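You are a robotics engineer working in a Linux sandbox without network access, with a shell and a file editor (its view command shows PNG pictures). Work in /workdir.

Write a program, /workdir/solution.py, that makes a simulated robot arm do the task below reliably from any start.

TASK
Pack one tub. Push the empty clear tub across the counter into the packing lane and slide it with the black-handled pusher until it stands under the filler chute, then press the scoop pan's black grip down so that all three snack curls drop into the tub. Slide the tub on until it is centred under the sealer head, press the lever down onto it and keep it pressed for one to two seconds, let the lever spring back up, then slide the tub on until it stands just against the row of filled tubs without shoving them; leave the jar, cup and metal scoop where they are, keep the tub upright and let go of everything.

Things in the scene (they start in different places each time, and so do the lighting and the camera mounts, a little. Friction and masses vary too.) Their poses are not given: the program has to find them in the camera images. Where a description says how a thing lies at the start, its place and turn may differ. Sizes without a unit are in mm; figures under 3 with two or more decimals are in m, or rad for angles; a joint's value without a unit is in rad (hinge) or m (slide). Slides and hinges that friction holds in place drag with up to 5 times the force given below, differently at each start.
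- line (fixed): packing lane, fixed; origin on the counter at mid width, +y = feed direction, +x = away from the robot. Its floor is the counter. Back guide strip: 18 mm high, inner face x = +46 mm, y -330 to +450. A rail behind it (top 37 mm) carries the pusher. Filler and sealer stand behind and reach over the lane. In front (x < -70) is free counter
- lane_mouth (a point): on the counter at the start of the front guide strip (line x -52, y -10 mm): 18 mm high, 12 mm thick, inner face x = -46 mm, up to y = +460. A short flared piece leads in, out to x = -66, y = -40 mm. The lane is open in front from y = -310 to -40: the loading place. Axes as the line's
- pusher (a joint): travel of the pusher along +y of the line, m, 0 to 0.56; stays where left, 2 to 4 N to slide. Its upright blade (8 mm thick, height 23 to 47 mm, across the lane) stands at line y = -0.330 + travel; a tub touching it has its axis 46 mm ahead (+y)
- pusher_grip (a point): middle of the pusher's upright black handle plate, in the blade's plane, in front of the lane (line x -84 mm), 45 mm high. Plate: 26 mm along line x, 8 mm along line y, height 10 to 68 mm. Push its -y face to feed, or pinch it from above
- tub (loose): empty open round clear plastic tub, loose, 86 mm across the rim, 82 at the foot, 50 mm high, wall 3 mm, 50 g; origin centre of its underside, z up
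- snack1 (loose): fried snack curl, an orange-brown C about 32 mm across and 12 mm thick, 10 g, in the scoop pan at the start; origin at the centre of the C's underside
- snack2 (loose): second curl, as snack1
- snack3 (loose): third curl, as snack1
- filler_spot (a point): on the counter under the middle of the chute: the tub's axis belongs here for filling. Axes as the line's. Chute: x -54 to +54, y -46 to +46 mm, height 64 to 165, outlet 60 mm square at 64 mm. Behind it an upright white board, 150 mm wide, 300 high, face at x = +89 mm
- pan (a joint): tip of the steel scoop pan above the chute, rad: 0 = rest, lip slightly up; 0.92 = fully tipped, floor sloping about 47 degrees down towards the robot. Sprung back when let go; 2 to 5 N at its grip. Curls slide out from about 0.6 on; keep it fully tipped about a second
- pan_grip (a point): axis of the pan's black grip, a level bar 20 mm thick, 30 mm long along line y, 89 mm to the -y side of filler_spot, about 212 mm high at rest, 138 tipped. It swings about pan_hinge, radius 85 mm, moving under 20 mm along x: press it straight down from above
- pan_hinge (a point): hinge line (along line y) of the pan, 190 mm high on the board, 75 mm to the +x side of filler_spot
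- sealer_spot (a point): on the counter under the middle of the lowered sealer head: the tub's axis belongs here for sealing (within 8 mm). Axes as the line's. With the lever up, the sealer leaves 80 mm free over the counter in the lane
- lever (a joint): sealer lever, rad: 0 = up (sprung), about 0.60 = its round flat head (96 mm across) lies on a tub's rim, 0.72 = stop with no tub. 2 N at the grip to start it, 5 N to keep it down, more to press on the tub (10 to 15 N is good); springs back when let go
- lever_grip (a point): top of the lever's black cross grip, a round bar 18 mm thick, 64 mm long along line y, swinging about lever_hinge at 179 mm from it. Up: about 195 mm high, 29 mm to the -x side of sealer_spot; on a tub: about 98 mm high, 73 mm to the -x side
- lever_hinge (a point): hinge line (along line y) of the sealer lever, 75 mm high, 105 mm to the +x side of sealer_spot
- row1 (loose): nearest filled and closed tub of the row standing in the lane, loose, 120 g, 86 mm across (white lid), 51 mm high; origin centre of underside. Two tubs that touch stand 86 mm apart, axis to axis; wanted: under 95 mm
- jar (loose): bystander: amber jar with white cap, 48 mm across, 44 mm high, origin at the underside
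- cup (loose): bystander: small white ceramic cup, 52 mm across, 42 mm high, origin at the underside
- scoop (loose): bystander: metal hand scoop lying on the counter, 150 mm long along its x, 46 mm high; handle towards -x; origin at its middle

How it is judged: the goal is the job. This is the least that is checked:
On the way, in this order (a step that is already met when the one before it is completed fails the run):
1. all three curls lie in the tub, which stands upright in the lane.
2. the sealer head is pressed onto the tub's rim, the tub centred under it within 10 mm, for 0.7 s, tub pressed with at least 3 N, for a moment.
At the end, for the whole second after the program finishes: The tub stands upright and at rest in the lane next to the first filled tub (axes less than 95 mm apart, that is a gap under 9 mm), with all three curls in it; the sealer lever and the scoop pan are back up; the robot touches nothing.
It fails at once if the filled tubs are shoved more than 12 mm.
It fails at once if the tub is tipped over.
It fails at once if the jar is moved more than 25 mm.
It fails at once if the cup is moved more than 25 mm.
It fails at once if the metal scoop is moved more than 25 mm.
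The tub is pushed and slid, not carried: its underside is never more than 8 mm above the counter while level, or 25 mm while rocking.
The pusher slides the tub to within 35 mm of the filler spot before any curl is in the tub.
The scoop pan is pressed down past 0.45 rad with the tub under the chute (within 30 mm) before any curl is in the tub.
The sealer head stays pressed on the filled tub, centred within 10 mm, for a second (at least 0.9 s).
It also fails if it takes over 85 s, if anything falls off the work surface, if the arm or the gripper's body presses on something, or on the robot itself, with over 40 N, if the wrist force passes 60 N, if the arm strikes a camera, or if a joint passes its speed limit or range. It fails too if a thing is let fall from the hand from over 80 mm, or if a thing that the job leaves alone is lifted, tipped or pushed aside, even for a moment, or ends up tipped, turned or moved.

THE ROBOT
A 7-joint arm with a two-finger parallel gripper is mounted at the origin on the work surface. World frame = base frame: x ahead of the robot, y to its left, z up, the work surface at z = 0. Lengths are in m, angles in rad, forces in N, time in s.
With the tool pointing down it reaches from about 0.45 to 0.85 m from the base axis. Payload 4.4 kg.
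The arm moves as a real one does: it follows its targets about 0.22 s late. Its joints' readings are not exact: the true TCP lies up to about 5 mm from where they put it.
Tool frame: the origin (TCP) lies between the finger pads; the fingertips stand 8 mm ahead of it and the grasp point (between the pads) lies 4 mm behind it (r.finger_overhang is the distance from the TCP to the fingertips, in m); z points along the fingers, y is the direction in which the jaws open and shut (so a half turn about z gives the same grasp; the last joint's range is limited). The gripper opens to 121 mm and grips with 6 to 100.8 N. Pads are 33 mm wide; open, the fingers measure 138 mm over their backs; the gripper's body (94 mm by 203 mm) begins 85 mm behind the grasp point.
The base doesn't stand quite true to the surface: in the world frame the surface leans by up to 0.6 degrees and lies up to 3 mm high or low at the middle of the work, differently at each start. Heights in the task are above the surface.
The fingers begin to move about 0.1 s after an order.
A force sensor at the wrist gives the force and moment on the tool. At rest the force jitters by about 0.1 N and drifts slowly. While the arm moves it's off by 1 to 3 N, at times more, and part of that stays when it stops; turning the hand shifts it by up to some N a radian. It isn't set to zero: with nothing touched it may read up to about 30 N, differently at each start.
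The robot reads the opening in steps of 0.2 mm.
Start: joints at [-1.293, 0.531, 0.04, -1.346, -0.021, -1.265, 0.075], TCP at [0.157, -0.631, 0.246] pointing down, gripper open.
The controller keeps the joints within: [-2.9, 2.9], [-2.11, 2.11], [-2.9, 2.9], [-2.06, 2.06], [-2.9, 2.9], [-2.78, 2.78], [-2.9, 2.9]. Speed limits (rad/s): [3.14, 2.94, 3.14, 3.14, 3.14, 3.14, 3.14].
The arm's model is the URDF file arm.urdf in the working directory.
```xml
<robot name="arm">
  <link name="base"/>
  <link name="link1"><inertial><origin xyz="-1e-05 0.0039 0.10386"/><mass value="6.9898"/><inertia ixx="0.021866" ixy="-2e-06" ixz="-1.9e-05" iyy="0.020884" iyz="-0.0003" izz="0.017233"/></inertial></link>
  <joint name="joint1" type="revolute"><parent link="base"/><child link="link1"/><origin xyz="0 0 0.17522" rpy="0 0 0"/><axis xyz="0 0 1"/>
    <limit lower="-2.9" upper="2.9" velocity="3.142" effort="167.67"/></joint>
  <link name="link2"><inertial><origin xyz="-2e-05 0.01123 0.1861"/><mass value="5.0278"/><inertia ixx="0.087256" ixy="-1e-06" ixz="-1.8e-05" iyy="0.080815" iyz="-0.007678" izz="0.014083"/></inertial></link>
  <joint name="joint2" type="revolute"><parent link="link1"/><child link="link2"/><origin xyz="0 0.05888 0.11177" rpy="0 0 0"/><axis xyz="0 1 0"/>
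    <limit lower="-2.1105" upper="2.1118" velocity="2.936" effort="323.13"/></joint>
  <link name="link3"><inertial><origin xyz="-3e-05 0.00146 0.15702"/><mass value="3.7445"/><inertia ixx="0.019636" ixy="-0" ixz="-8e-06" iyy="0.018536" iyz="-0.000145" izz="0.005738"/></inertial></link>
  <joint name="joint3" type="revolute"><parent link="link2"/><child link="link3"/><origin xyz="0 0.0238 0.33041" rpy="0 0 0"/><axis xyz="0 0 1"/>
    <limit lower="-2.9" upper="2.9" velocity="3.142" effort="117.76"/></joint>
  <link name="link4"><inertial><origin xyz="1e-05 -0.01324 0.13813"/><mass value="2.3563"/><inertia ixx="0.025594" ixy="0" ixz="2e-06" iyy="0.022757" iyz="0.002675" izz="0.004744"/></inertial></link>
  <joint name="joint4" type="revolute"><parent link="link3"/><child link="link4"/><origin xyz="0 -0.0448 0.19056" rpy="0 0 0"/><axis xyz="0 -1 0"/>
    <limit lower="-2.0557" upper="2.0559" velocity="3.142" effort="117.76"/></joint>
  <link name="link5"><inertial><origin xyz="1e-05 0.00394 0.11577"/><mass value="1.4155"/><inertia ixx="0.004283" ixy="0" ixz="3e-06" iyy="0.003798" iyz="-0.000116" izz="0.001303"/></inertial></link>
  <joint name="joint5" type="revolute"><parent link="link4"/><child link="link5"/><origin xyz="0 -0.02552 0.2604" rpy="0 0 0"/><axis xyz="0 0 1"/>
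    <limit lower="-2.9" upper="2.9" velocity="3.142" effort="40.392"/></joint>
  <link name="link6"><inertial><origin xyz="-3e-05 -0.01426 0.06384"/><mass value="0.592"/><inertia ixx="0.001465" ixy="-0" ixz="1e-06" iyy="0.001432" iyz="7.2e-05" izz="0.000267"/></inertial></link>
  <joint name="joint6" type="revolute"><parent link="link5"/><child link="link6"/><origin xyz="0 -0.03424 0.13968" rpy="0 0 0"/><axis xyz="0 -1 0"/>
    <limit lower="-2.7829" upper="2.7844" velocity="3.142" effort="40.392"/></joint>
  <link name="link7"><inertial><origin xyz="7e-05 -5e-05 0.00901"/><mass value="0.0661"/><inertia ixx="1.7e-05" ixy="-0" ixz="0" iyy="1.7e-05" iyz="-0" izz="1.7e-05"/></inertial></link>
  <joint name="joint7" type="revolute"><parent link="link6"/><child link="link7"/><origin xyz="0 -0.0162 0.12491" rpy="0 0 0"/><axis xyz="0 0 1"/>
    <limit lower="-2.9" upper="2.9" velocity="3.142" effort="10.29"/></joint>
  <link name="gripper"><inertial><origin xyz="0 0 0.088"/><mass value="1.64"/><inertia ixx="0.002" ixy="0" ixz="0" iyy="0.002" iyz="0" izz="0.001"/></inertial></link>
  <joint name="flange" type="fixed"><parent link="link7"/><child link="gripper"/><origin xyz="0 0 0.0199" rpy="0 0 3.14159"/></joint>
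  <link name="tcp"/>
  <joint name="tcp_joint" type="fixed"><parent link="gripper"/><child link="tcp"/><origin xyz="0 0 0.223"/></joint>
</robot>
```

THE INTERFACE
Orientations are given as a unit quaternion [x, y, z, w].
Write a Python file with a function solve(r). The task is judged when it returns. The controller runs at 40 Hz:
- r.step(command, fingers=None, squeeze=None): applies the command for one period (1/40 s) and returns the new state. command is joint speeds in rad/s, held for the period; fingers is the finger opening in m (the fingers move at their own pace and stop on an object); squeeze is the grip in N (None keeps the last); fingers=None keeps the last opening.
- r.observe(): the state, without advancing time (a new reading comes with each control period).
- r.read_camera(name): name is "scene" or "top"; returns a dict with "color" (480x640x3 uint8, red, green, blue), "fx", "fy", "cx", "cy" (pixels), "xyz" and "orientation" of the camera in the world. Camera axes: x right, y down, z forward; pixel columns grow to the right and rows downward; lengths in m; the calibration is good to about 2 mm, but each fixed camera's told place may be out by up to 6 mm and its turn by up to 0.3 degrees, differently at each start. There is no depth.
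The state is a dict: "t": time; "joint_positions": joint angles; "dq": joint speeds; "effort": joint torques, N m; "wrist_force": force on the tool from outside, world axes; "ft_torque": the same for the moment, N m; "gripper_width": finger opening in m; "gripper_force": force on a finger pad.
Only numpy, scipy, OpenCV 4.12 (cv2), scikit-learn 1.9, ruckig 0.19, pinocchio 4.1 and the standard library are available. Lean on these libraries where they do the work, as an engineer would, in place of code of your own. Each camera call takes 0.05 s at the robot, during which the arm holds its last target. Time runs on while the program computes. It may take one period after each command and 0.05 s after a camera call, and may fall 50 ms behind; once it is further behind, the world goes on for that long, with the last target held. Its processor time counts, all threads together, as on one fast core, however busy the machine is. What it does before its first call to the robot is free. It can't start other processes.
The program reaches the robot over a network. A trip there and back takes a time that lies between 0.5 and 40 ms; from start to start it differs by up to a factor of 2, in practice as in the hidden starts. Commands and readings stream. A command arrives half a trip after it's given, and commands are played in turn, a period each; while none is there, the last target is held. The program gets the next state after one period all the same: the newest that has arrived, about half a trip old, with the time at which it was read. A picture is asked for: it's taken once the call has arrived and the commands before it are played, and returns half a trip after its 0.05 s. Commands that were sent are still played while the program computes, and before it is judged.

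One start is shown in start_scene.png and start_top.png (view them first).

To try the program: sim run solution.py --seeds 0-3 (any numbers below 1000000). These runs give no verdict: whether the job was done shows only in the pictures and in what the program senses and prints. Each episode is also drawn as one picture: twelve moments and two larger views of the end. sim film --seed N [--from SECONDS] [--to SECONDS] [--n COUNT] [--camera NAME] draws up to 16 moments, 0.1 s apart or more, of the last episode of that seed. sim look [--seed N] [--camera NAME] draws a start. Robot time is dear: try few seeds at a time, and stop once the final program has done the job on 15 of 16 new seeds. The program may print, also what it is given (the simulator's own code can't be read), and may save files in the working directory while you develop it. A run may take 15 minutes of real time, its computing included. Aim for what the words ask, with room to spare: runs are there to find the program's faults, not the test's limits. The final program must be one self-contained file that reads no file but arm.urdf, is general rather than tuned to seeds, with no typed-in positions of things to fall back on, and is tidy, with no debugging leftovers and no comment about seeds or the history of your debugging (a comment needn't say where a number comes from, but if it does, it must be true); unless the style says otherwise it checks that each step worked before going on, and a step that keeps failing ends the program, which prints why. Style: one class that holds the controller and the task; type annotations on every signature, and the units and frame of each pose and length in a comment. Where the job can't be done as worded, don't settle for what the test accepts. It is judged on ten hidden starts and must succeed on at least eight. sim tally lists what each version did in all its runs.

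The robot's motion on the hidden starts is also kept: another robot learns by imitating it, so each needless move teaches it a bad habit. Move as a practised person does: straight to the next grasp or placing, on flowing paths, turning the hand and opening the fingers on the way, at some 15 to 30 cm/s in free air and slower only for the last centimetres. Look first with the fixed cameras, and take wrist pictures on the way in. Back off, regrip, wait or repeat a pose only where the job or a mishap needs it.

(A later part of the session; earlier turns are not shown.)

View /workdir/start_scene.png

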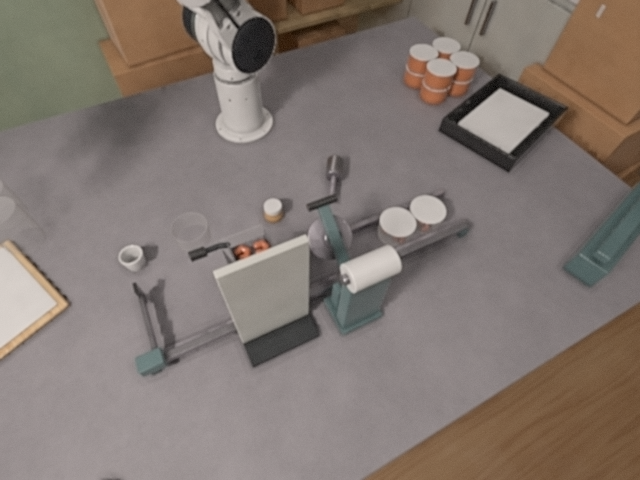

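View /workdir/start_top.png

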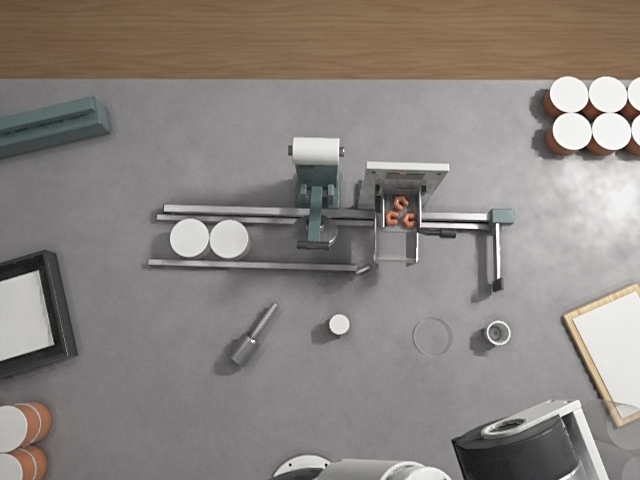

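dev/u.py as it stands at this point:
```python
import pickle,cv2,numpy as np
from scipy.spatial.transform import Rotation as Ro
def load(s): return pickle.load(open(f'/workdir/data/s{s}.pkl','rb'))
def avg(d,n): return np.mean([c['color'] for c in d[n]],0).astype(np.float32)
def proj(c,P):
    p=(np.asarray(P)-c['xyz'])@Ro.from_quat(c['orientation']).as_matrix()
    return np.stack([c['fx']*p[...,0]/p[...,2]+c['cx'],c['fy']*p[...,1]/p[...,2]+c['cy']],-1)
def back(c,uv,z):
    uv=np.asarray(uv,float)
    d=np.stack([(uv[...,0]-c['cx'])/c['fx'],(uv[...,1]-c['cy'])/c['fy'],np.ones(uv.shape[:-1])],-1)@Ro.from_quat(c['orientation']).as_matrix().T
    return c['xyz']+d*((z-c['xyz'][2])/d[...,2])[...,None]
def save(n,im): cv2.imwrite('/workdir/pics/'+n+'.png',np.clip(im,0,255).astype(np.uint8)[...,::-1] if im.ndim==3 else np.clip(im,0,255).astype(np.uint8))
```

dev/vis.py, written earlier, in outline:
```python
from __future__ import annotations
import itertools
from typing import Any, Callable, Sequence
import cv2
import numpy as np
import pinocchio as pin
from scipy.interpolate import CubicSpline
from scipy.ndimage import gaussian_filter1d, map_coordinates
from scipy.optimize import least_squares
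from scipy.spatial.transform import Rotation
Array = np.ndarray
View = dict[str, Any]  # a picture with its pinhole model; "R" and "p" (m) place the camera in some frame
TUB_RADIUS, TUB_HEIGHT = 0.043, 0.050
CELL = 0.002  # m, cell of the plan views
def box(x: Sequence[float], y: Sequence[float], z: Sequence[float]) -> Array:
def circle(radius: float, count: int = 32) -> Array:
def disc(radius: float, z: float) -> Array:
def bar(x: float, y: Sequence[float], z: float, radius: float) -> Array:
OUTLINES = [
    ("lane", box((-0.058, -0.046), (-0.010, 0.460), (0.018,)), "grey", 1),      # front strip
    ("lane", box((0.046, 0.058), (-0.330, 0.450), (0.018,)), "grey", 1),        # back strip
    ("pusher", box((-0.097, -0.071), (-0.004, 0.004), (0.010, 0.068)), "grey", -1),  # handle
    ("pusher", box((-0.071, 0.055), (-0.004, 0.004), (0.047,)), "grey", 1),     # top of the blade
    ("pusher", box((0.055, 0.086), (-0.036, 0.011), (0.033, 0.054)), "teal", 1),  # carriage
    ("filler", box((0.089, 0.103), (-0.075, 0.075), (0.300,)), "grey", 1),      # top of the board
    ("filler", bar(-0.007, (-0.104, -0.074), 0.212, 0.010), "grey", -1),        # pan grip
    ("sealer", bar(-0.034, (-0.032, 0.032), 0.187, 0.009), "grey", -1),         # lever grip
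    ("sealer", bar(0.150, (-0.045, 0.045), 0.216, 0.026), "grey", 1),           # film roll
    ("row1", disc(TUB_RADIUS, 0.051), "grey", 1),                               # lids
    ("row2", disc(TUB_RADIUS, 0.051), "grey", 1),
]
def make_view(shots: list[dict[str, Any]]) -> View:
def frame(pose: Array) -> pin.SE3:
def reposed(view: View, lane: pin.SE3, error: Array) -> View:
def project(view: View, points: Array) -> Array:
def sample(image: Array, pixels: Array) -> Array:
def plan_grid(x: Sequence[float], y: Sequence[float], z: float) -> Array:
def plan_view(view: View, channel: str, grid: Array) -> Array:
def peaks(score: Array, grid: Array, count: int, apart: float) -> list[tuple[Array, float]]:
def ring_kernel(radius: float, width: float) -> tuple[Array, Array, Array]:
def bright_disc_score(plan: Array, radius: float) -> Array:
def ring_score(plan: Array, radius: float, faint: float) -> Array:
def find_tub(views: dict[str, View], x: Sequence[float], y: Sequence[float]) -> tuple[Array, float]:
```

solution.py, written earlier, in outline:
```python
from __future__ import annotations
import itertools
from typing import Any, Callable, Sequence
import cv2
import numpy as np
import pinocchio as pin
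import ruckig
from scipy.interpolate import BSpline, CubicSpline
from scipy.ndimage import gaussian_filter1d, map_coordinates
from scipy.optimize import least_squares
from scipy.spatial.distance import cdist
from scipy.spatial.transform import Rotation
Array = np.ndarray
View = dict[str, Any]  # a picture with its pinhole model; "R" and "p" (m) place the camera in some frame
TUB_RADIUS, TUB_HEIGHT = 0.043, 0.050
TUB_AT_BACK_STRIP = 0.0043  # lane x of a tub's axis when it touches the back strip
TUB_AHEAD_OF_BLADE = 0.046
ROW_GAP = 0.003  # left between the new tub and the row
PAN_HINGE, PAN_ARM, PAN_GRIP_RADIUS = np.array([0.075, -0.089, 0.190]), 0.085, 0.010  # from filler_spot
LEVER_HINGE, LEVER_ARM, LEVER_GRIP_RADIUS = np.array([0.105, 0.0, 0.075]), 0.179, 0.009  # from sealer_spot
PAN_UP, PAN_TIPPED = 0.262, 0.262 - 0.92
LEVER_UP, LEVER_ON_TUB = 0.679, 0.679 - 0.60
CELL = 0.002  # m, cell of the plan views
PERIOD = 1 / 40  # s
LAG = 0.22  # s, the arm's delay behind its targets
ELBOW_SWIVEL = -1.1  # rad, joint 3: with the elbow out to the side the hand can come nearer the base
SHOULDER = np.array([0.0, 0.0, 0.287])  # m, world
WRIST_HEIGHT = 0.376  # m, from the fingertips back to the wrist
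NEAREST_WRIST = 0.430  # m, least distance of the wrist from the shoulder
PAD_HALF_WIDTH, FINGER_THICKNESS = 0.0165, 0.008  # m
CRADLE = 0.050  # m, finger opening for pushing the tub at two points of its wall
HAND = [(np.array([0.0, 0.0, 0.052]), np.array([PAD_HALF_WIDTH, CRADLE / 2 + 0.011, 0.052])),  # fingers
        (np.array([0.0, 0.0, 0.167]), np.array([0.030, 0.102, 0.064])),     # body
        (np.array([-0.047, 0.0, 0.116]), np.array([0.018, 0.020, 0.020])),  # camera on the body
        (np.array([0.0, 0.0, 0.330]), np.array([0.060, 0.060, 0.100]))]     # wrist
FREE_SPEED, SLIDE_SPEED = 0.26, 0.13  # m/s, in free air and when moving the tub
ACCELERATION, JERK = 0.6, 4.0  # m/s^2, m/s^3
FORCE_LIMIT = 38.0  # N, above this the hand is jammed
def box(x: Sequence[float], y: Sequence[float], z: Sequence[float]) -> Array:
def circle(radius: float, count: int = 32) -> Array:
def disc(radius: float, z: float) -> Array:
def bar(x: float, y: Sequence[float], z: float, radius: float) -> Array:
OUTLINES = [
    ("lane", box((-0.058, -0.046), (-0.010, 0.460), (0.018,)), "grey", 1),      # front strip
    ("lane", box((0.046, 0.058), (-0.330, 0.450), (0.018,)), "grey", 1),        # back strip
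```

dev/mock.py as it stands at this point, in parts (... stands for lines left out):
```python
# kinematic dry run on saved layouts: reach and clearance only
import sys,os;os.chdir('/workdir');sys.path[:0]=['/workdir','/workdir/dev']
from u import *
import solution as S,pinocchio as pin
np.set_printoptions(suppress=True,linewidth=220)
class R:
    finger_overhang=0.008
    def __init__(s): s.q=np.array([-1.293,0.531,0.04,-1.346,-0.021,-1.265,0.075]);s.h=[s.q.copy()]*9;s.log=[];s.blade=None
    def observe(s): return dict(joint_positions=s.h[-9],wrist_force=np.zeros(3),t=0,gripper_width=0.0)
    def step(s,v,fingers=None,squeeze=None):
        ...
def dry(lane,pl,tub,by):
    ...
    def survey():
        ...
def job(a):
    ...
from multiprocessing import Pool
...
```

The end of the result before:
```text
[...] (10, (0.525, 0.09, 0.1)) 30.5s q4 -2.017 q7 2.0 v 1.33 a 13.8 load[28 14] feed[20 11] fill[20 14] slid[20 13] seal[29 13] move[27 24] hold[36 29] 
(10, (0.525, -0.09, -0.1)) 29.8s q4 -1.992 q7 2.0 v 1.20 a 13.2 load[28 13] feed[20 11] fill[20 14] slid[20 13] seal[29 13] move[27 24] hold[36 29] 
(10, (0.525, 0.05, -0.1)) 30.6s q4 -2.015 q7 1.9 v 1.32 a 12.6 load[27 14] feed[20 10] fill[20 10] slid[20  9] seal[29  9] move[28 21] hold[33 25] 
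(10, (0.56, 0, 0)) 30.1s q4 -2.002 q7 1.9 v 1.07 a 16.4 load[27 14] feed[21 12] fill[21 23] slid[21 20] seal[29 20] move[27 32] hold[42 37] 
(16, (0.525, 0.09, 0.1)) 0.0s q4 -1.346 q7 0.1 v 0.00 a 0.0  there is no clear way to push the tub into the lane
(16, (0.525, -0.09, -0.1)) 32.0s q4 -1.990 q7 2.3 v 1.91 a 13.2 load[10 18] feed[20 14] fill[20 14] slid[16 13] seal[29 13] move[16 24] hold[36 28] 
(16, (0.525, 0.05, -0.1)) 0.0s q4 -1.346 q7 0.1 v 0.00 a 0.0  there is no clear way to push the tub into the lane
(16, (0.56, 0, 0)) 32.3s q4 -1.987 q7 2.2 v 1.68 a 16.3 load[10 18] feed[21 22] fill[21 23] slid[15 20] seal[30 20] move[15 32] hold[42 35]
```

```bash
cd /workdir; cat > dev/wrap.py <<'E'


import pickle
class Dbg(TubPacker):
    cmd=[];marks=[];pics=[]
    def command(self,pose):
        try: super().command(pose)
        finally: self.cmd.append((pose,self.lane.homogeneous))
    def snap(self,n):
        if PICS:
            self.hold(0.2);self.pics.append((n,{c:self.robot.read_camera(c) for c in('top','scene')}))
    def slide_tub(self,y,*a):
        if self.speed==0: self.snap('pre')
        super().slide_tub(y,*a);self.snap('post')
    def shift_lane(self,s): print('shift',(s*1e3).round(1));super().shift_lane(s)
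def solve(r):
    p=Dbg(r)
    try: p.run()
    except RuntimeError as e: print('Stopped',e,p.states[-1]['t'])
    print('push',(p.push_pose*1e3).round(1),{k:round(v[1]*1e3,1).item() for k,v in p.places.items()},'t0',p.states[1]['t'])
    p.pics.append(('end',{c:r.read_camera(c) for c in('top','scene')}))
    name='data/r_%d_%d.pkl'%(p.places['row1'][1]*1e4,p.places['sealer'][1]*1e4);print('saved',name)
    pickle.dump(dict(states=p.states,cmd=p.cmd,pics=p.pics,places=p.places,views=p.views,push=p.push_pose),open(name,'wb'))
E
cat > dev/go.sh <<'E'
cd /workdir; cat dev/part1.py dev/part2.py > solution.py; (cat solution.py; echo "PICS=${2:-1}"; cat dev/wrap.py) > dev/dbg.py
sim run dev/dbg.py --seeds $1 | tee dev/out.txt | grep -v saved
awk '/^seed .*ran|^seed [0-9]*:/{s=$2;sub(":","",s)} /saved/{print "mv",$2,"data/run"s".pkl"}' dev/out.txt | sh
E
cat > dev/plot.py <<'E'
import sys,os;os.chdir('/workdir');sys.path[:0]=['/workdir','/workdir/dev']
from u import *
import solution as S,pinocchio as pin
def get(s):
    d=pickle.load(open(f'data/run{s}.pkl','rb'))
    class R: finger_overhang=.008;observe=lambda s:d['states'][0]
    p=S.TubPacker(R());M=[];F=[];st=d['states'][1:]
    for x,(c,H) in zip(st,d['cmd']):
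        p.lane=pin.SE3(H);M.append(p.hand_pose(x['joint_positions']));F.append((x['wrist_force']-st[0]['wrist_force'])@H[:3,:3])
    return d,np.array([x['t'] for x in st]),np.array([c[0] for c in d['cmd']])[:len(M)],np.array(M),np.array(F)
if __name__=='__main__':
  o=[]
  for s in sys.argv[1:]:
    d,t,C,M,F=get(s);im=np.full((480,2000,3),255,np.uint8);X=t*2000/38
    for k in range(40): cv2.line(im,(int(k*2000/38),0),(int(k*2000/38),480),(220,)*3);cv2.putText(im,str(k),(int(k*2000/38),12),0,.4,0)
    for f in range(-25,30,5): cv2.line(im,(0,240-f*9),(2000,240-f*9),(220,)*3);cv2.putText(im,str(f),(0,240-f*9),0,.4,0)
    for i,c in enumerate([(255,0,0),(0,160,0),(0,0,255)]): cv2.polylines(im,[np.c_[X,240-9*F[:,i]].astype(np.int32)],False,c,1,cv2.LINE_AA)
    v=np.linalg.norm(np.gradient(M[:,:3],axis=0),axis=1)*40;cv2.polylines(im,[np.c_[X,465-450*v].astype(np.int32)],False,(90,90,90));o.append(im)
  save('z',np.vstack(o))
E
sh dev/go.sh 1-2; python3 dev/plot.py 1 2
```

View /workdir/pics/z.png

```text
seed 1: ran (34.57 s, 0.4 s of it while the program computed)
  peaks (forces smoothed over 0.04 s; joint_speed as a share of its limit): {'wrist_N': 17.29, 'joint_speed': 0.29}
  printed:
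    shift [-0.5  0.   0. ]
    shift [ 0.  0. 13.]
    push [ -90.   -58.6   52.     0.   140.  -160. ] {'lane': 0.0, 'pusher': -310.8, 'filler': -97.5, 'sealer': 67.6, 'row1': 298.6, 'row2': 386.2} t0 0.7417
seed 2: ran (36.16 s, 0.41 s of it while the program computed)
  peaks (forces smoothed over 0.04 s; joint_speed as a share of its limit): {'wrist_N': 22.78, 'joint_speed': 0.34}
  printed:
    shift [-0.2  0.   0. ]
    shift [0.  0.  1.3]
    push [ -90.   -56.6   52.     0.   140.  -160. ] {'lane': 0.0, 'pusher': -316.8, 'filler': -91.0, 'sealer': 72.2, 'row1': 303.3, 'row2': 391.2} t0 0.75
seed 1 drawn, picture: /workdir/pics/film_31_1.png
seed 2 drawn, picture: /workdir/pics/film_31_2.png
2 run
```

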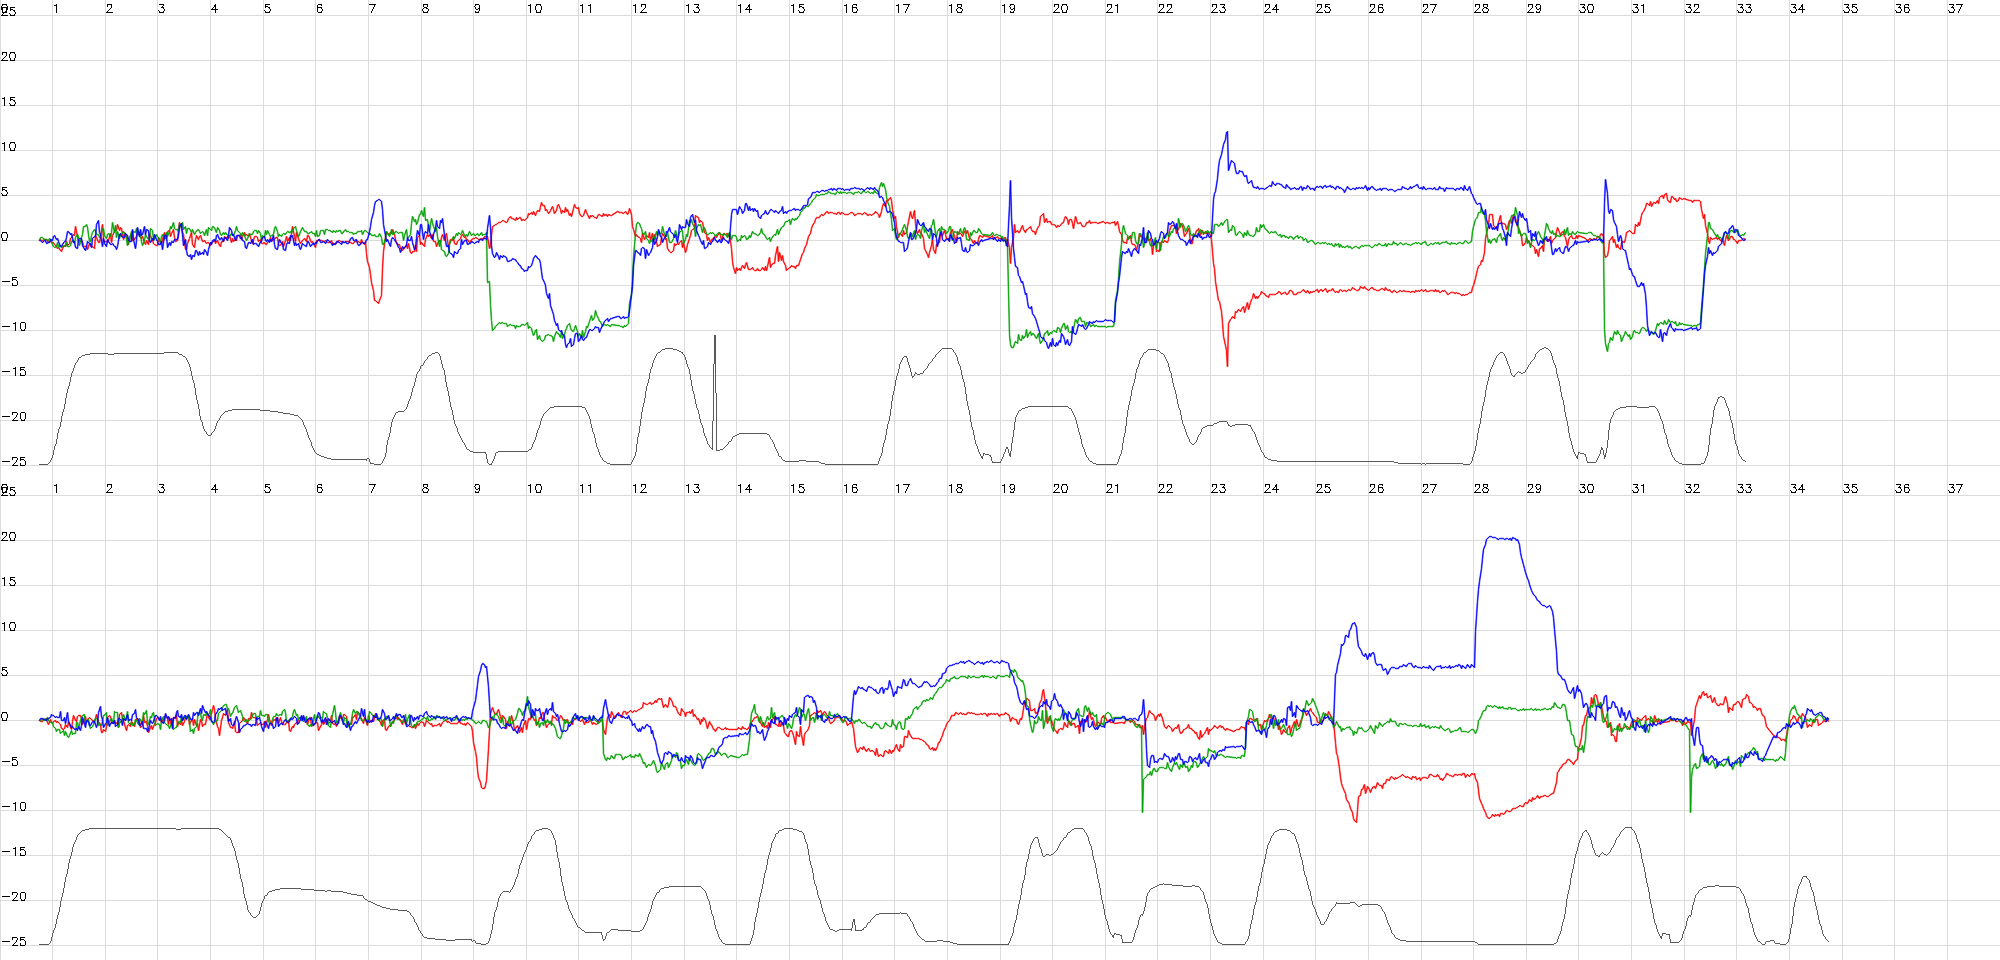

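View /workdir/pics/film_31_2.png

```bash
cd /workdir; cat > dev/pp.py <<'E'
from plot import *
o=[]
for s in sys.argv[1:]:
    d=get(s)[0]
    for cam,(a,b) in (('top',(130,110)),('scene',(180,150))):
        o.append(np.hstack([cv2.resize(p[cam]['color'][b:b+190,a:a+300],None,fx=1.3,fy=1.3,interpolation=cv2.INTER_CUBIC) for n,p in d['pics']]))
save('z2',np.vstack(o))
E
python3 dev/pp.py 1 2; cd dev; python3 -c "
from plot import *
np.set_printoptions(suppress=True,linewidth=200)
for s,w in ((1,[(9.2,9.5,1),(15,15.8,3),(27.5,27.6,4)]),(2,[(8.9,9.3,2),(11.4,11.65,1),(16.1,16.3,1),(17.1,18.4,3),(25.2,25.5,2),(27.9,28.3,1),(28.3,29.6,4)])):
  d,t,C,M,F=get(s)
  for a,b,k in w:
    print(s,a);i=np.flatnonzero((t>a)&(t<b))[::k];print(np.c_[t[i],C[i,:3]*1e3,M[i,:3]*1e3,F[i]].round(2))
"
```

View /workdir/pics/z2.png

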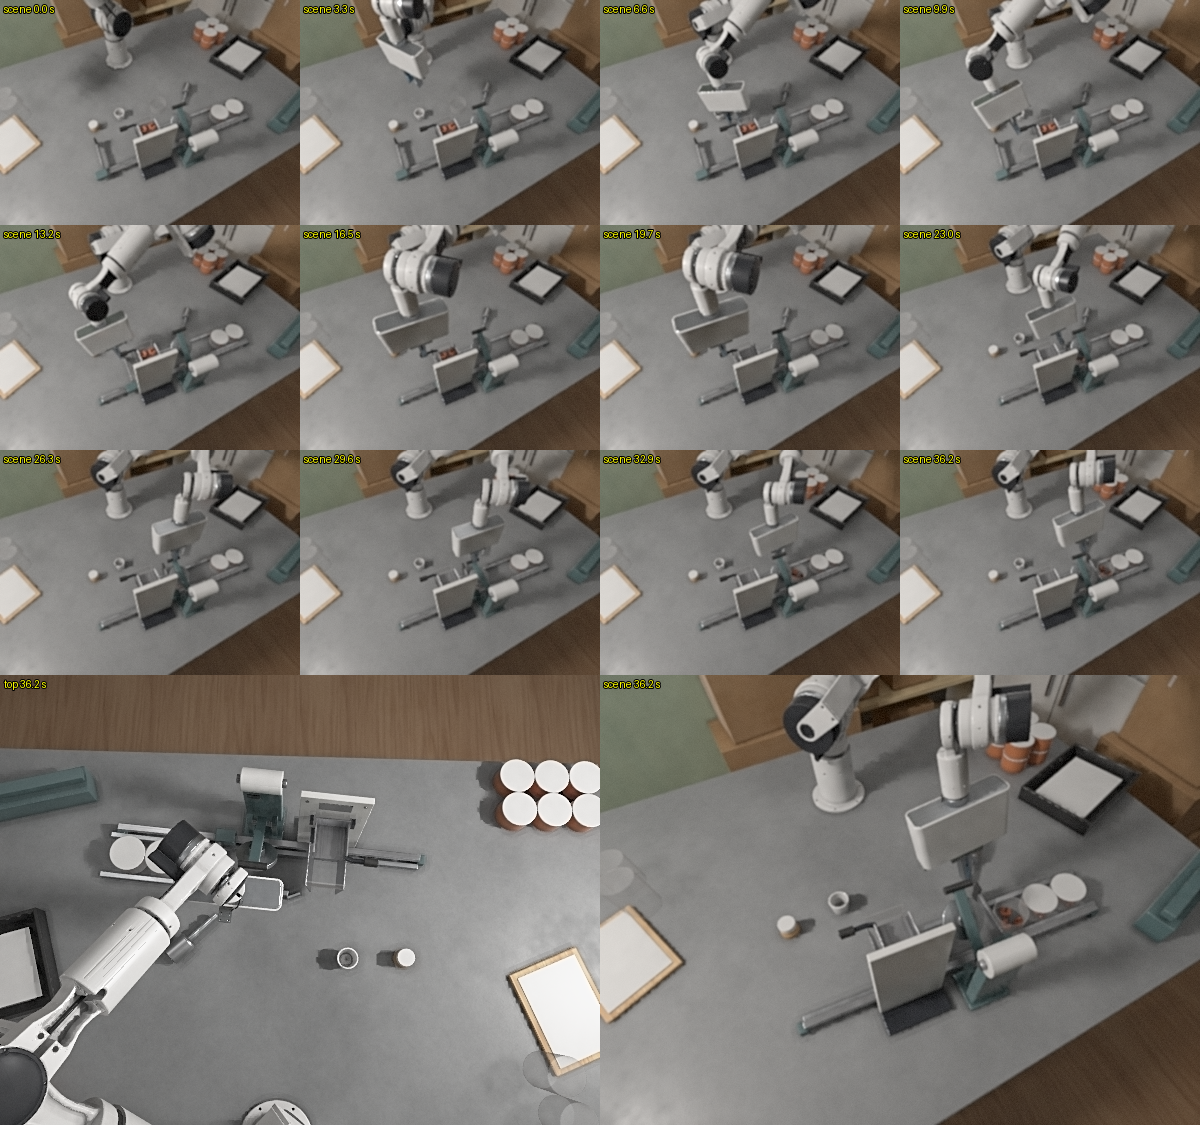

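```text
1 9.2
[[   9.22  -90.   -318.32   52.    -89.83 -324.44   52.23    0.34    0.65    0.19]
 [   9.24  -90.   -317.57   52.    -89.87 -323.73   52.2     0.28    0.79    0.  ]
 [   9.27  -90.   -316.82   52.    -89.88 -323.4    52.19    0.37   -4.7     1.28]
 [   9.29  -90.   -316.07   52.    -89.86 -323.41   52.15   -0.94   -4.61    2.69]
 [   9.32  -90.   -315.32   52.    -89.88 -323.38   52.19   -0.58   -7.13    1.36]
 [   9.34  -90.   -314.57   52.    -89.9  -323.36   52.22    0.53   -8.9    -0.67]
 [   9.37  -90.   -313.82   52.    -89.92 -323.31   52.24    1.48  -10.     -1.48]
 [   9.39  -90.   -313.07   52.    -89.92 -323.05   52.24    1.65   -9.88   -1.94]
 [   9.42  -90.   -312.32   52.    -89.92 -322.55   52.24    1.71   -9.62   -1.81]
 [   9.44  -90.   -311.57   52.    -89.92 -321.89   52.24    1.69   -9.51   -1.41]
 [   9.47  -90.   -310.82   52.    -89.92 -321.16   52.23    1.94   -9.25   -1.8 ]
 [   9.49  -90.   -310.07   52.    -89.92 -320.42   52.22    1.93   -9.18   -2.13]]
1 15
[[  15.02    4.24 -186.51  150.11    4.17 -185.91  152.16   -3.05    1.75    3.23]
 [  15.09    4.24 -186.51  149.52    4.55 -186.03  151.68   -2.95    2.13    3.47]
 [  15.17    4.24 -186.51  148.92    4.83 -186.09  151.12   -2.82    2.63    3.33]
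 [  15.24    4.24 -186.51  148.32    5.02 -186.11  150.45   -1.52    3.22    3.58]
 [  15.32    4.24 -186.51  147.72    5.2  -186.14  149.79   -0.44    3.88    3.8 ]
 [  15.39    4.24 -186.51  147.12    5.38 -186.15  149.17    0.68    4.06    4.7 ]
 [  15.47    4.24 -186.51  146.73    5.55 -186.18  148.59    1.96    4.59    5.24]
 [  15.54    4.24 -186.51  146.73    5.74 -186.19  148.02    2.51    4.97    5.41]
 [  15.62    4.24 -186.51  146.73    5.89 -186.2   147.61    2.84    5.05    5.5 ]
 [  15.69    4.24 -186.51  146.73    5.98 -186.2   147.39    3.11    5.16    5.52]
 [  15.77    4.24 -186.51  146.73    6.01 -186.2   147.3     3.1     5.32    5.61]]
1 27.5
[[ 27.52 -72.6   67.58  83.77 -74.98  67.72  84.68  -6.05  -0.44   5.73]]
2 8.9
[[   8.93  -40.93 -199.89   19.51  -42.95 -200.11   20.17   -0.55    0.17    0.16]
 [   8.98  -40.33 -199.89   19.51  -42.4  -200.03   20.16   -1.22   -0.08    0.9 ]
 [   9.02  -39.81 -199.89   19.51  -41.94 -200.     20.05   -3.48   -0.37    2.12]
 [   9.07  -40.07 -199.89   19.51  -41.78 -200.01   19.95   -5.52   -0.28    3.97]
 [   9.12  -41.06 -199.89   19.53  -41.64 -200.03   19.86   -6.98   -0.33    5.52]
 [   9.18  -43.24 -199.89   19.64  -41.59 -200.04   19.8    -7.65   -0.1     6.28]
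 [   9.22  -46.85 -199.89   20.02  -41.6  -200.05   19.79   -7.29   -0.18    5.79]
 [   9.28  -51.76 -199.89   20.92  -41.72 -200.03   19.74   -3.2    -0.78    3.68]]
2 11.4
[[  11.42  -90.   -322.     52.    -89.46 -328.28   52.63   -0.05    0.24    0.24]
 [  11.45  -90.   -321.25   52.    -89.48 -327.58   52.61   -0.19    0.46    0.31]
 [  11.48  -90.   -320.5    52.    -89.47 -327.37   52.59   -1.06   -3.7     1.23]
 [  11.5   -90.   -319.75   52.    -89.46 -327.11   52.57   -1.58   -4.43    2.31]
 [  11.52  -90.   -319.     52.    -89.48 -326.61   52.57   -0.62   -4.52    1.63]
 [  11.55  -90.   -318.25   52.    -89.49 -325.94   52.59    0.33   -4.19    1.06]
 [  11.58  -90.   -317.5    52.    -89.49 -325.18   52.6     0.6    -4.34   -0.07]
 [  11.6   -90.   -316.75   52.    -89.49 -324.39   52.6     0.29   -4.16   -0.27]
 [  11.62  -90.   -316.     52.    -89.5  -323.55   52.58    0.91   -3.95   -0.34]]
2 16.1
[[  16.11   -7.1  -179.96  218.98   -7.01 -180.64  226.64   -0.62    0.08    0.13]
 [  16.13   -7.1  -179.96  218.22   -6.99 -180.59  225.78   -0.39    0.2    -0.12]
 [  16.16   -7.1  -179.96  217.47   -6.97 -180.54  224.94   -0.44    0.19   -0.13]
 [  16.18   -7.1  -179.96  216.72   -6.95 -180.48  224.1    -0.22    0.15    0.04]
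 [  16.21   -7.1  -179.96  215.97   -6.98 -180.45  223.3    -0.99   -0.22    2.59]
 [  16.23   -7.37 -179.96  213.97   -7.25 -180.48  221.25   -1.98   -0.38    3.28]
 [  16.26   -7.66 -179.96  213.21   -7.51 -180.47  220.48   -2.93   -0.08    2.81]
 [  16.28   -7.99 -179.96  212.32   -7.72 -180.47  219.7    -3.57   -0.2     3.4 ]]
2 17.1
[[  17.11    0.94 -179.96  158.29   -4.14 -179.54  172.12   -2.75   -0.25    3.59]
 [  17.18    3.01 -179.96  154.83   -2.13 -179.25  167.24   -1.83   -0.96    4.38]
 [  17.26    3.98 -179.96  153.31   -0.26 -179.19  162.48   -1.19    0.4     4.3 ]
 [  17.33    4.24 -179.96  152.71    1.62 -179.22  158.56   -2.05    0.75    4.07]
 [  17.41    4.24 -179.96  152.11    2.84 -179.29  155.85   -2.06    1.48    3.88]
 [  17.48    4.24 -179.96  151.51    3.61 -179.33  154.32   -2.12    1.65    3.73]
 [  17.56    4.24 -179.96  150.91    4.04 -179.37  153.49   -2.38    2.19    4.25]
 [  17.63    4.24 -179.96  150.31    4.36 -179.39  152.95   -2.86    2.12    4.1 ]
 [  17.71    4.24 -179.96  149.72    4.66 -179.42  152.45   -3.      2.25    3.76]
 [  17.78    4.24 -179.96  149.12    4.96 -179.45  151.91   -3.4     2.95    3.88]
 [  17.86    4.24 -179.96  148.52    5.25 -179.46  151.28   -2.47    3.6     4.6 ]
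 [  17.93    4.24 -179.96  147.92    5.54 -179.49  150.65   -1.28    3.95    5.21]
 [  18.01    4.24 -179.96  147.92    5.81 -179.5   150.07   -0.27    4.37    5.85]
 [  18.08    4.24 -179.96  147.92    6.06 -179.51  149.61    0.53    4.66    6.11]
 [  18.16    4.24 -179.96  147.92    6.2  -179.51  149.35    0.86    4.66    6.29]
 [  18.23    4.24 -179.96  147.92    6.26 -179.51  149.24    0.73    4.7     6.44]
 [  18.31    4.24 -179.96  147.92    6.29 -179.51  149.2     0.77    4.89    6.5 ]
 [  18.38    4.24 -179.96  147.92    6.3  -179.51  149.18    0.84    4.6     6.47]]
2 25.2
[[ 25.22 -41.27  72.23 187.12 -34.74  71.7  202.78   0.53   0.58   0.42]
 [ 25.27 -43.83  72.23 183.41 -35.38  71.79 199.62   0.68   0.08   0.11]
 [ 25.32 -46.29  72.23 179.62 -36.87  71.83 196.07  -0.11  -0.11  -0.41]
 [ 25.37 -48.65  72.23 175.78 -38.93  71.87 192.45  -2.53  -0.47   5.07]
 [ 25.42 -50.91  72.23 171.88 -41.92  71.88 188.83  -3.95  -0.4    6.07]
 [ 25.47 -53.08  72.23 167.92 -44.76  71.87 185.14  -6.34  -0.75   7.35]]
2 27.9
[[ 27.92 -72.6   72.23  93.57 -74.61  72.41  96.22  -6.25  -1.3    5.86]
 [ 27.94 -72.6   72.23  93.37 -74.61  72.41  96.02  -6.16  -1.15   5.8 ]
 [ 27.97 -72.6   72.23  93.17 -74.61  72.41  95.82  -5.94  -1.11   6.12]
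 [ 27.99 -72.6   72.23  92.97 -74.61  72.42  95.62  -6.    -1.11   5.91]
 [ 28.02 -72.6   72.23  92.77 -74.61  72.43  95.42  -5.98  -1.24   5.84]
 [ 28.04 -72.6   72.23  92.57 -74.63  72.41  95.27  -6.55  -1.45   9.86]
 [ 28.07 -72.6   72.23  92.55 -74.65  72.4   95.17  -6.99  -0.89  13.18]
 [ 28.09 -72.6   72.23  92.55 -74.64  72.38  95.13  -7.83  -0.06  14.48]
 [ 28.12 -72.6   72.23  92.56 -74.61  72.37  95.11  -8.74   0.05  15.44]
 [ 28.14 -72.6   72.23  92.58 -74.6   72.36  95.08  -9.27   0.52  16.79]
 [ 28.17 -72.6   72.23  92.61 -74.6   72.35  95.05  -9.51   0.88  17.93]
 [ 28.19 -72.6   72.23  92.64 -74.6   72.35  95.03  -9.79   1.04  18.97]
 [ 28.22 -72.6   72.23  92.69 -74.59  72.34  95.01 -10.32   1.04  19.55]
 [ 28.24 -72.6   72.23  92.74 -74.59  72.34  95.   -10.63   1.49  20.05]
 [ 28.27 -72.6   72.23  92.79 -74.58  72.33  95.   -10.83   1.65  20.21]
 [ 28.29 -72.6   72.23  92.84 -74.58  72.34  94.99 -10.92   1.52  20.41]]
2 28.3
[[ 28.32 -72.6   72.23  92.9  -74.58  72.34  95.   -10.8    1.56  20.37]
 [ 28.42 -72.6   72.23  93.12 -74.59  72.34  95.   -10.46   1.48  20.29]
 [ 28.52 -72.6   72.23  93.33 -74.59  72.34  95.   -10.37   1.32  20.18]
 [ 28.62 -72.6   72.23  93.55 -74.6   72.34  95.   -10.01   1.28  20.18]
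 [ 28.72 -72.6   72.23  93.76 -74.6   72.34  95.   -10.07   1.16  19.99]
 [ 28.82 -72.6   72.23  93.97 -74.61  72.34  95.    -9.76   1.21  19.91]
 [ 28.92 -72.6   72.23  94.17 -74.6   72.35  95.05  -9.58   1.08  18.09]
 [ 29.02 -72.6   72.23  94.29 -74.6   72.35  95.1   -9.3    1.21  15.77]
 [ 29.12 -72.6   72.23  94.36 -74.6   72.34  95.15  -8.66   1.21  14.19]
 [ 29.22 -72.6   72.23  94.38 -74.6   72.34  95.17  -8.4    1.13  13.26]
 [ 29.32 -72.6   72.23  94.38 -74.6   72.34  95.19  -8.45   1.13  12.74]
 [ 29.42 -72.59  72.23  94.67 -74.6   72.33  95.2   -8.49   1.2   12.58]
 [ 29.52 -72.41  72.23  98.   -74.6   72.33  95.23  -8.16   1.44  11.4 ]]
```

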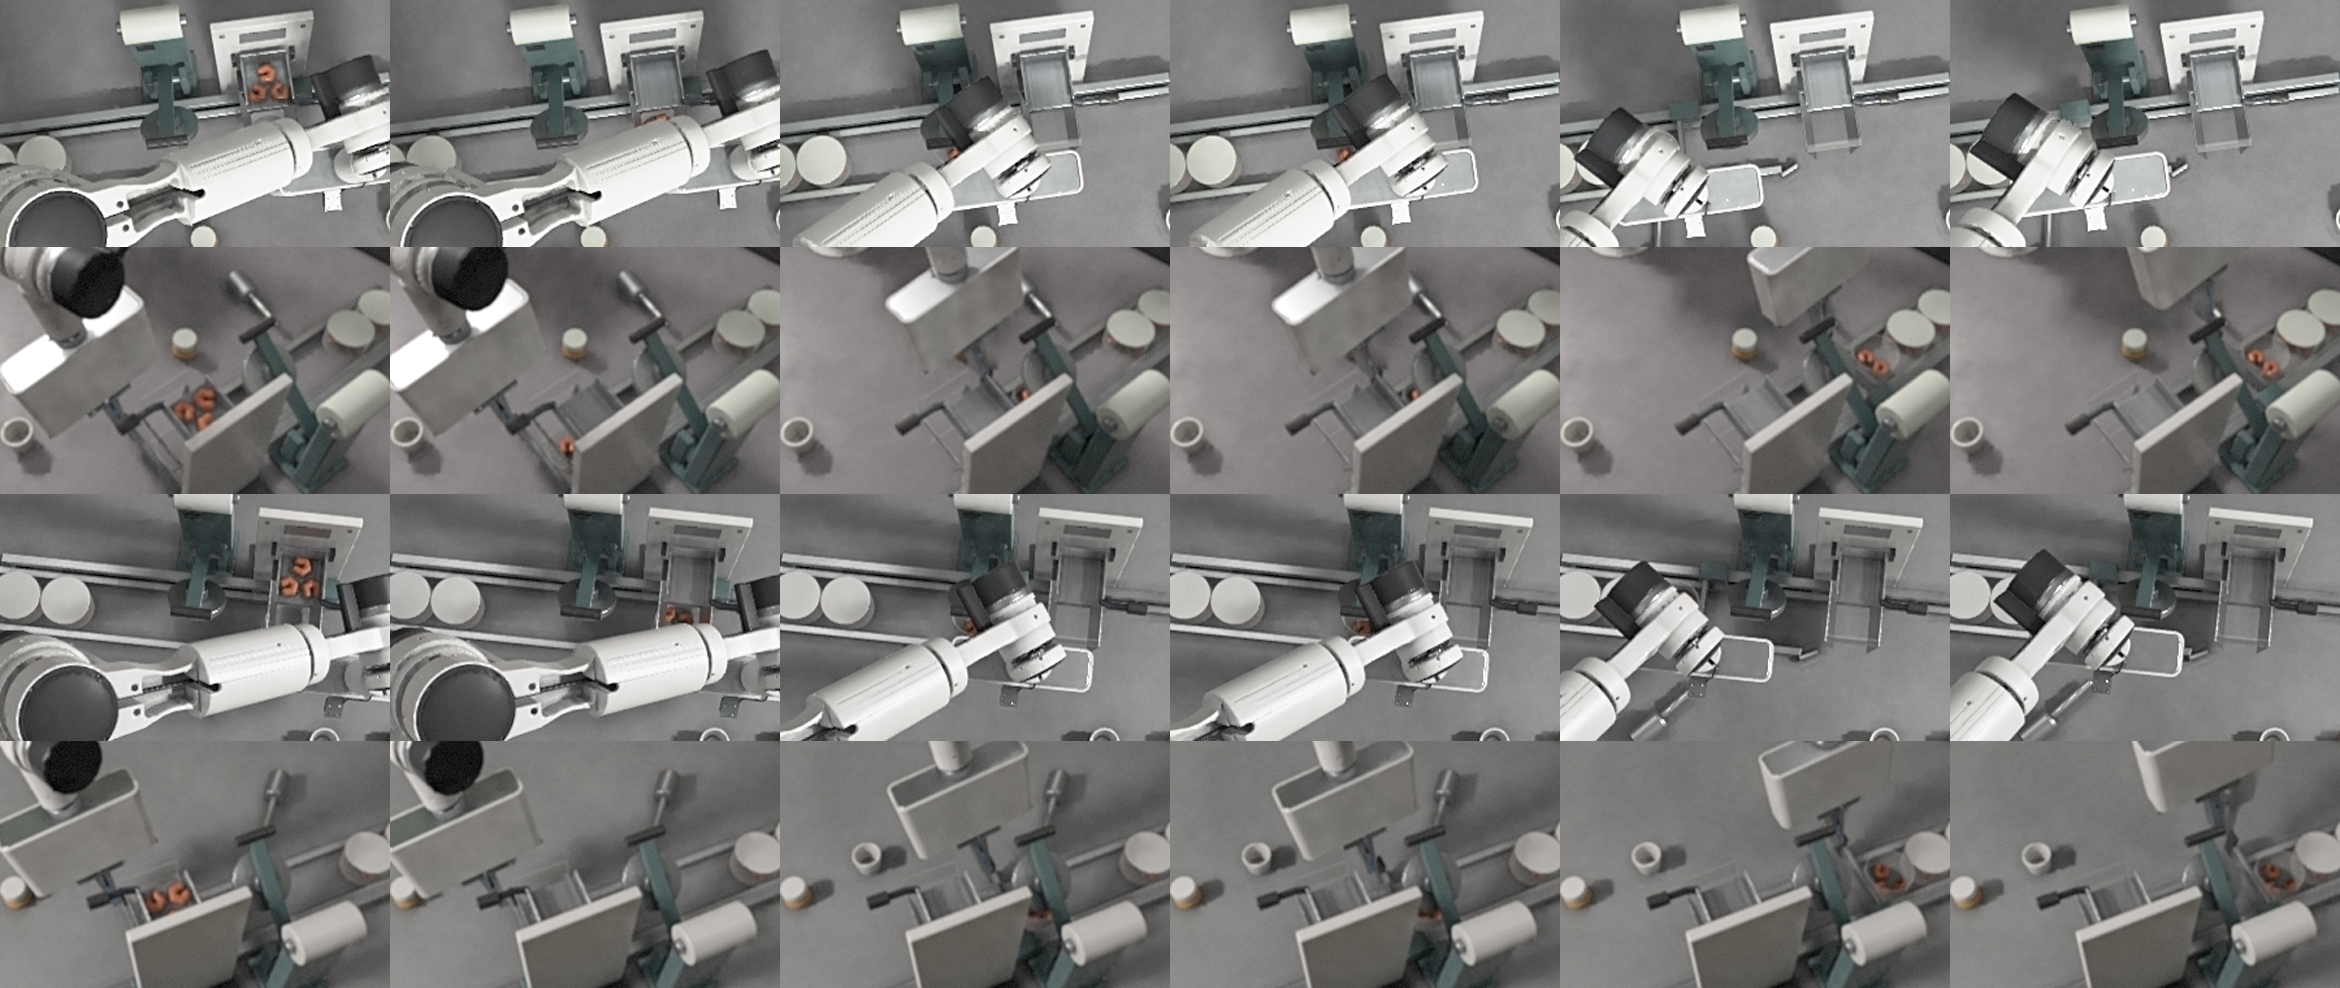

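```bash
cd /workdir/dev; cat > ev.py <<'E'
from plot import *
np.set_printoptions(suppress=True,linewidth=200)
o=[]
for s in sys.argv[1:]:
    d,t,C,M,F=get(s);pl=d['places'];n,p=d['pics'][-1]
    V={c:{**S.make_view([p[c]]),'R':d['views'][c]['R'],'p':d['views'][c]['p']} for c in p}
    y=pl['row1'][1]-.086;sl=np.arange(-.015,.015,.00025)[:,None]*(0,1,0)
    tub,sc=S.find_tub([V['scene']],(-.006,.007),(y-.03,y+.011),np.array([[1.,1]]))
    A=list(S.OUTLINES);b=np.array([0,y-.046,0]);g=[]
    for idx,cam in((4,'top'),(3,'scene')):
        S.OUTLINES[:]=[A[idx]];g.append(-S.best_shift(V[cam],{'pusher':b},sl)[1]*1e3)
    S.OUTLINES[:]=A
    row=[(S.best_shift(v,{'row1':pl['row1']},sl)[1]*1e3) for v in(V['scene'],d['views']['scene'])]
    k=(M[:,2]<.06)&(t>15)
    pr=(abs(M[:,1]-pl['sealer'][1])<.005)&(M[:,2]<.11)&(M[:,2]>.07)&(t>15)&(F[:,2]>8.5)
    print(s,'gap: ring %.1f (x %.0f, sc %.2f) carriage %.1f blade %.1f fk %.1f | row moved %.1f'%((y-tub[1])*1e3,tub[0]*1e3,sc,*g,(y-M[k,1].max()+d['push'][1])*1e3,row[0]-row[1]),
      '| press %.2fs med %.1f max %.1f z %.1f'%(pr.sum()/40,np.median(F[pr,2]),F[pr,2].max(),M[pr,2].min()*1e3) if pr.any() else 'NO PRESS','pan z %.1f'%(M[(M[:,0]>-.02)&(t>8),2].min()*1e3),'drag %.1f'%np.median(F[k,1]))
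    u,v=S.project(V['scene'],np.array([0,y+.02,.03])).astype(int)
    im=cv2.resize(p['scene']['color'][v-35:v+35,u-45:u+45],None,fx=5,fy=5,interpolation=cv2.INTER_CUBIC)*1.35;cv2.putText(im,s,(5,25),0,.8,(255,255,0),2);o.append(im)
while len(o)%4:o.append(o[0]*0)
save('z2',np.vstack([np.hstack(o[i:i+4]) for i in range(0,len(o),4)]))
E
export OMP_NUM_THREADS=1 OPENBLAS_NUM_THREADS=1; python3 ev.py 1 2
cat > t6.py <<'E'
from u import *
import part1 as S,pinocchio as pin
VV=[{n:S.make_view(load(s)[n]) for n in ('top','scene')} for s in range(0,24)];A=list(S.OUTLINES)
def run(k):
    S.OUTLINES[:]=A
    orig=S.match_edges
    def me(*a):
        S.OUTLINES[:]=[o for i,o in enumerate(A) if i not in k];r=orig(*a);S.OUTLINES[:]=A;return r
    S.match_edges=me;C=[]
    for V in VV: l,pl,_=S.fit_lane(V);C.append(np.r_[l.translation[2],pin.log3(l.rotation),pl['sealer'][1]-pl['pusher'][1],pl['row1'][1]-pl['pusher'][1],pl['filler'][1]])
    S.match_edges=orig
    return k,(np.mean(C,0)*1e3).round(1).tolist(),(np.std(C,0)*1e3).round(1)[:3]
from multiprocessing import Pool
for r in Pool(4).map(run,[(),(2,),(3,),(4,),(5,),(6,),(7,),(8,)]): print(*r)
E
python3 t6.py
```

View /workdir/pics/z2.png

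```text
1 gap: ring 6.0 (x 2, sc 0.45) carriage 6.0 blade 8.5 fk 8.0 | row moved 0.3 NO PRESS pan z 147.2 drag -9.5
2 gap: ring -4.0 (x 6, sc 0.56) carriage -1.0 blade 2.0 fk 3.4 | row moved 1.5 | press 1.52s med 17.9 max 20.4 z 95.0 pan z 149.2 drag -4.1
() [-0.7, 6.6, 0.4, -32.6, 389.5, 609.2, -93.9] [1.  4.2 5.1]
(2,) [-0.7, 6.7, 0.5, -32.6, 389.6, 609.3, -93.8] [1.  4.2 5. ]
(3,) [-0.7, 6.0, 0.3, -32.8, 388.2, 608.1, -94.1] [1.  4.1 5.1]
(4,) [-0.7, 6.3, 0.6, -32.8, 389.6, 609.3, -94.0] [0.9 4.1 5.2]
(5,) [-0.7, 6.3, -0.3, -32.9, 389.4, 609.1, -93.5] [0.9 3.8 4.7]
(6,) [-0.6, 6.0, 0.2, -32.6, 389.2, 609.0, -94.1] [1.  4.  5.1]
(7,) [-0.6, 6.5, 0.2, -32.6, 389.3, 609.1, -93.8] [0.9 4.2 5.1]
(8,) [-0.4, 6.6, 0.2, -32.9, 390.2, 608.8, -93.6] [1.  3.7 5. ]
```

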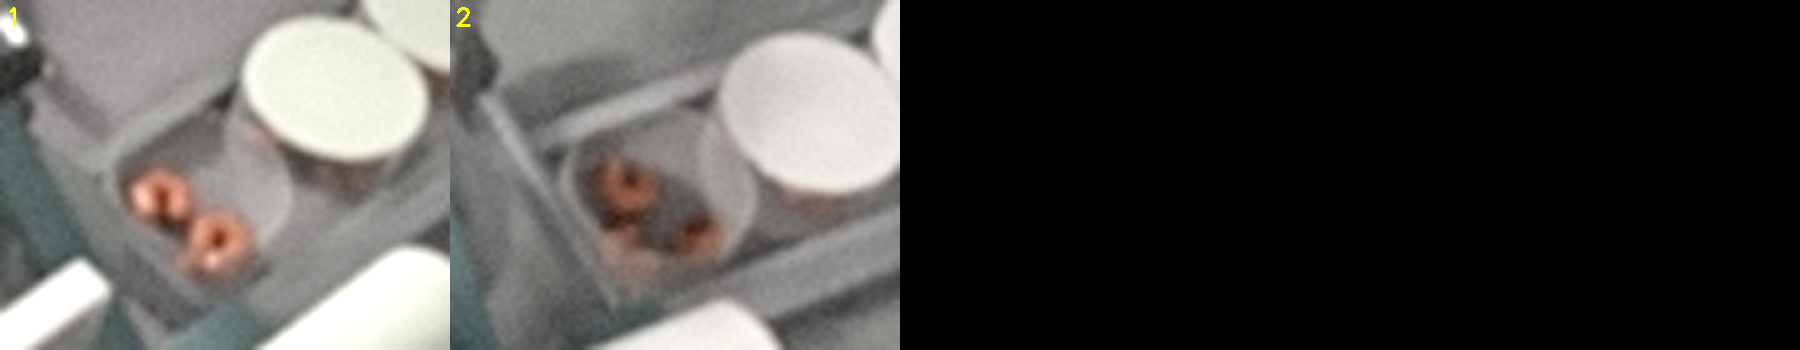

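```bash
cd /workdir/dev; cat > t7.py <<'E'
from u import *
import vis
from vis import *
np.set_printoptions(suppress=True,linewidth=200)
VV=[{n:make_view(load(s)[n]) for n in ('top','scene')} for s in range(0,16)]
def run(a):
    n,k,dv=a;C=[];c=0
    for V in VV:
        V={**V,n:{**V[n],k:V[n][k]+dv}}
        _,pl,_=fit_lane(V);ch,r=fit_lane.dbg;C.append(np.r_[ch[2:5],pl['row1'][1]-pl['pusher'][1],ch[6:18]]);c+=np.sum(r**2)/len(r)
    return a,round(c,3),(np.mean(C,0)*1e3).round(1)
from multiprocessing import Pool
J=[('top','c',(0,0))]+[(n,k,d) for n in('top','scene') for k,m in(('c',4),('f',2)) for d in((m,0),(-m,0),(0,m),(0,-m))]
for r in Pool(4).map(run,J): print(*r)
E
export OMP_NUM_THREADS=1 OPENBLAS_NUM_THREADS=1; python3 t7.py
```

```text
('top', 'c', (0, 0)) 2.674 [ -0.9   7.7   0.9 609.8  -1.4   0.3   1.8  -1.4  -0.1  -0.8   1.4  -0.3   0.3  -0.3   0.1   0.8]
('top', 'c', (4, 0)) 2.704 [ -0.9   7.6   1.1 610.   -1.5  -2.    2.3  -3.6  -0.4  -1.3   1.5   2.   -0.3   1.    0.1   0.2]
('top', 'c', (-4, 0)) 2.69 [ -0.9   7.7   0.6 609.6  -1.3   2.5   1.3   0.8   0.1  -0.4   1.3  -2.5   0.7  -1.7   0.1   1.2]
('top', 'c', (0, 4)) 2.827 [ -1.1   7.8  -2.3 610.2  -2.4   0.3   1.9  -1.4   3.7  -0.9   2.4  -0.3   0.7  -0.2  -2.5   0.6]
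('top', 'c', (0, -4)) 2.863 [ -0.6   7.2   3.5 609.3  -0.1   0.2   1.7  -1.3  -3.8  -0.8   0.1  -0.2  -0.5  -0.5   2.6   0.9]
('top', 'f', (2, 0)) 2.675 [ -0.9   8.3   1.  608.4  -1.7   0.    2.9  -1.4  -0.6  -1.1   1.7  -0.   -0.9  -0.7   0.2   0.9]
('top', 'f', (-2, 0)) 2.859 [ -0.8   7.2   1.  611.2  -1.1   0.7   0.7  -1.5   0.3  -0.5   1.1  -0.7   1.2   0.2  -0.1   0.7]
('top', 'f', (0, 2)) 2.746 [ -1.7   7.1   0.6 611.   -1.6   0.5   3.5  -1.3  -0.   -0.6   1.6  -0.5   0.5  -0.2  -0.2   0.6]
('top', 'f', (0, -2)) 2.669 [ -0.1   8.6   1.1 608.6  -1.2   0.1   0.   -1.5  -0.2  -1.1   1.2  -0.1   0.1  -0.5   0.3   1. ]
('scene', 'c', (4, 0)) 2.771 [ -1.    5.9   2.5 609.7  -1.5  -0.6   2.1  -3.8   1.5   0.5   1.5   0.6   0.2   2.2  -1.9  -0.9]
('scene', 'c', (-4, 0)) 2.676 [ -0.8   9.7  -0.7 610.   -1.4   1.3   1.6   0.9  -1.7  -2.3   1.4  -1.3   0.3  -2.8   2.1   2.6]
('scene', 'c', (0, 4)) 2.734 [ -0.6  10.2   4.1 610.   -1.2   0.4   3.2  -0.2   2.6  -0.6   1.2  -0.4  -1.9  -2.4  -4.3   0.6]
('scene', 'c', (0, -4)) 2.986 [ -1.1   3.7  -1.7 609.7  -1.2  -0.1   0.7  -2.5  -3.   -0.8   1.2   0.1   1.7   1.8   4.    0.6]
('scene', 'f', (2, 0)) 2.709 [ -1.2   7.5   1.  609.4  -1.5   0.2   0.9  -1.1   0.3   0.    1.5  -0.2   1.9  -0.4   0.2  -0.2]
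('scene', 'f', (-2, 0)) 2.727 [ -0.6   7.8   0.9 610.   -1.2   0.3   2.4  -1.5  -0.3  -1.8   1.2  -0.3  -0.9  -0.5  -0.1   1.8]
('scene', 'f', (0, 2)) 2.691 [ -1.2   7.4   1.4 610.1  -1.6   1.    2.   -1.7   0.2  -1.3   1.6  -1.    0.7   0.4  -0.2   1.5]
('scene', 'f', (0, -2)) 2.682 [ -0.7   8.    0.6 609.6  -1.1  -0.4   1.6  -1.1  -0.2  -0.4   1.1   0.4  -0.1  -1.    0.2   0.1]
```

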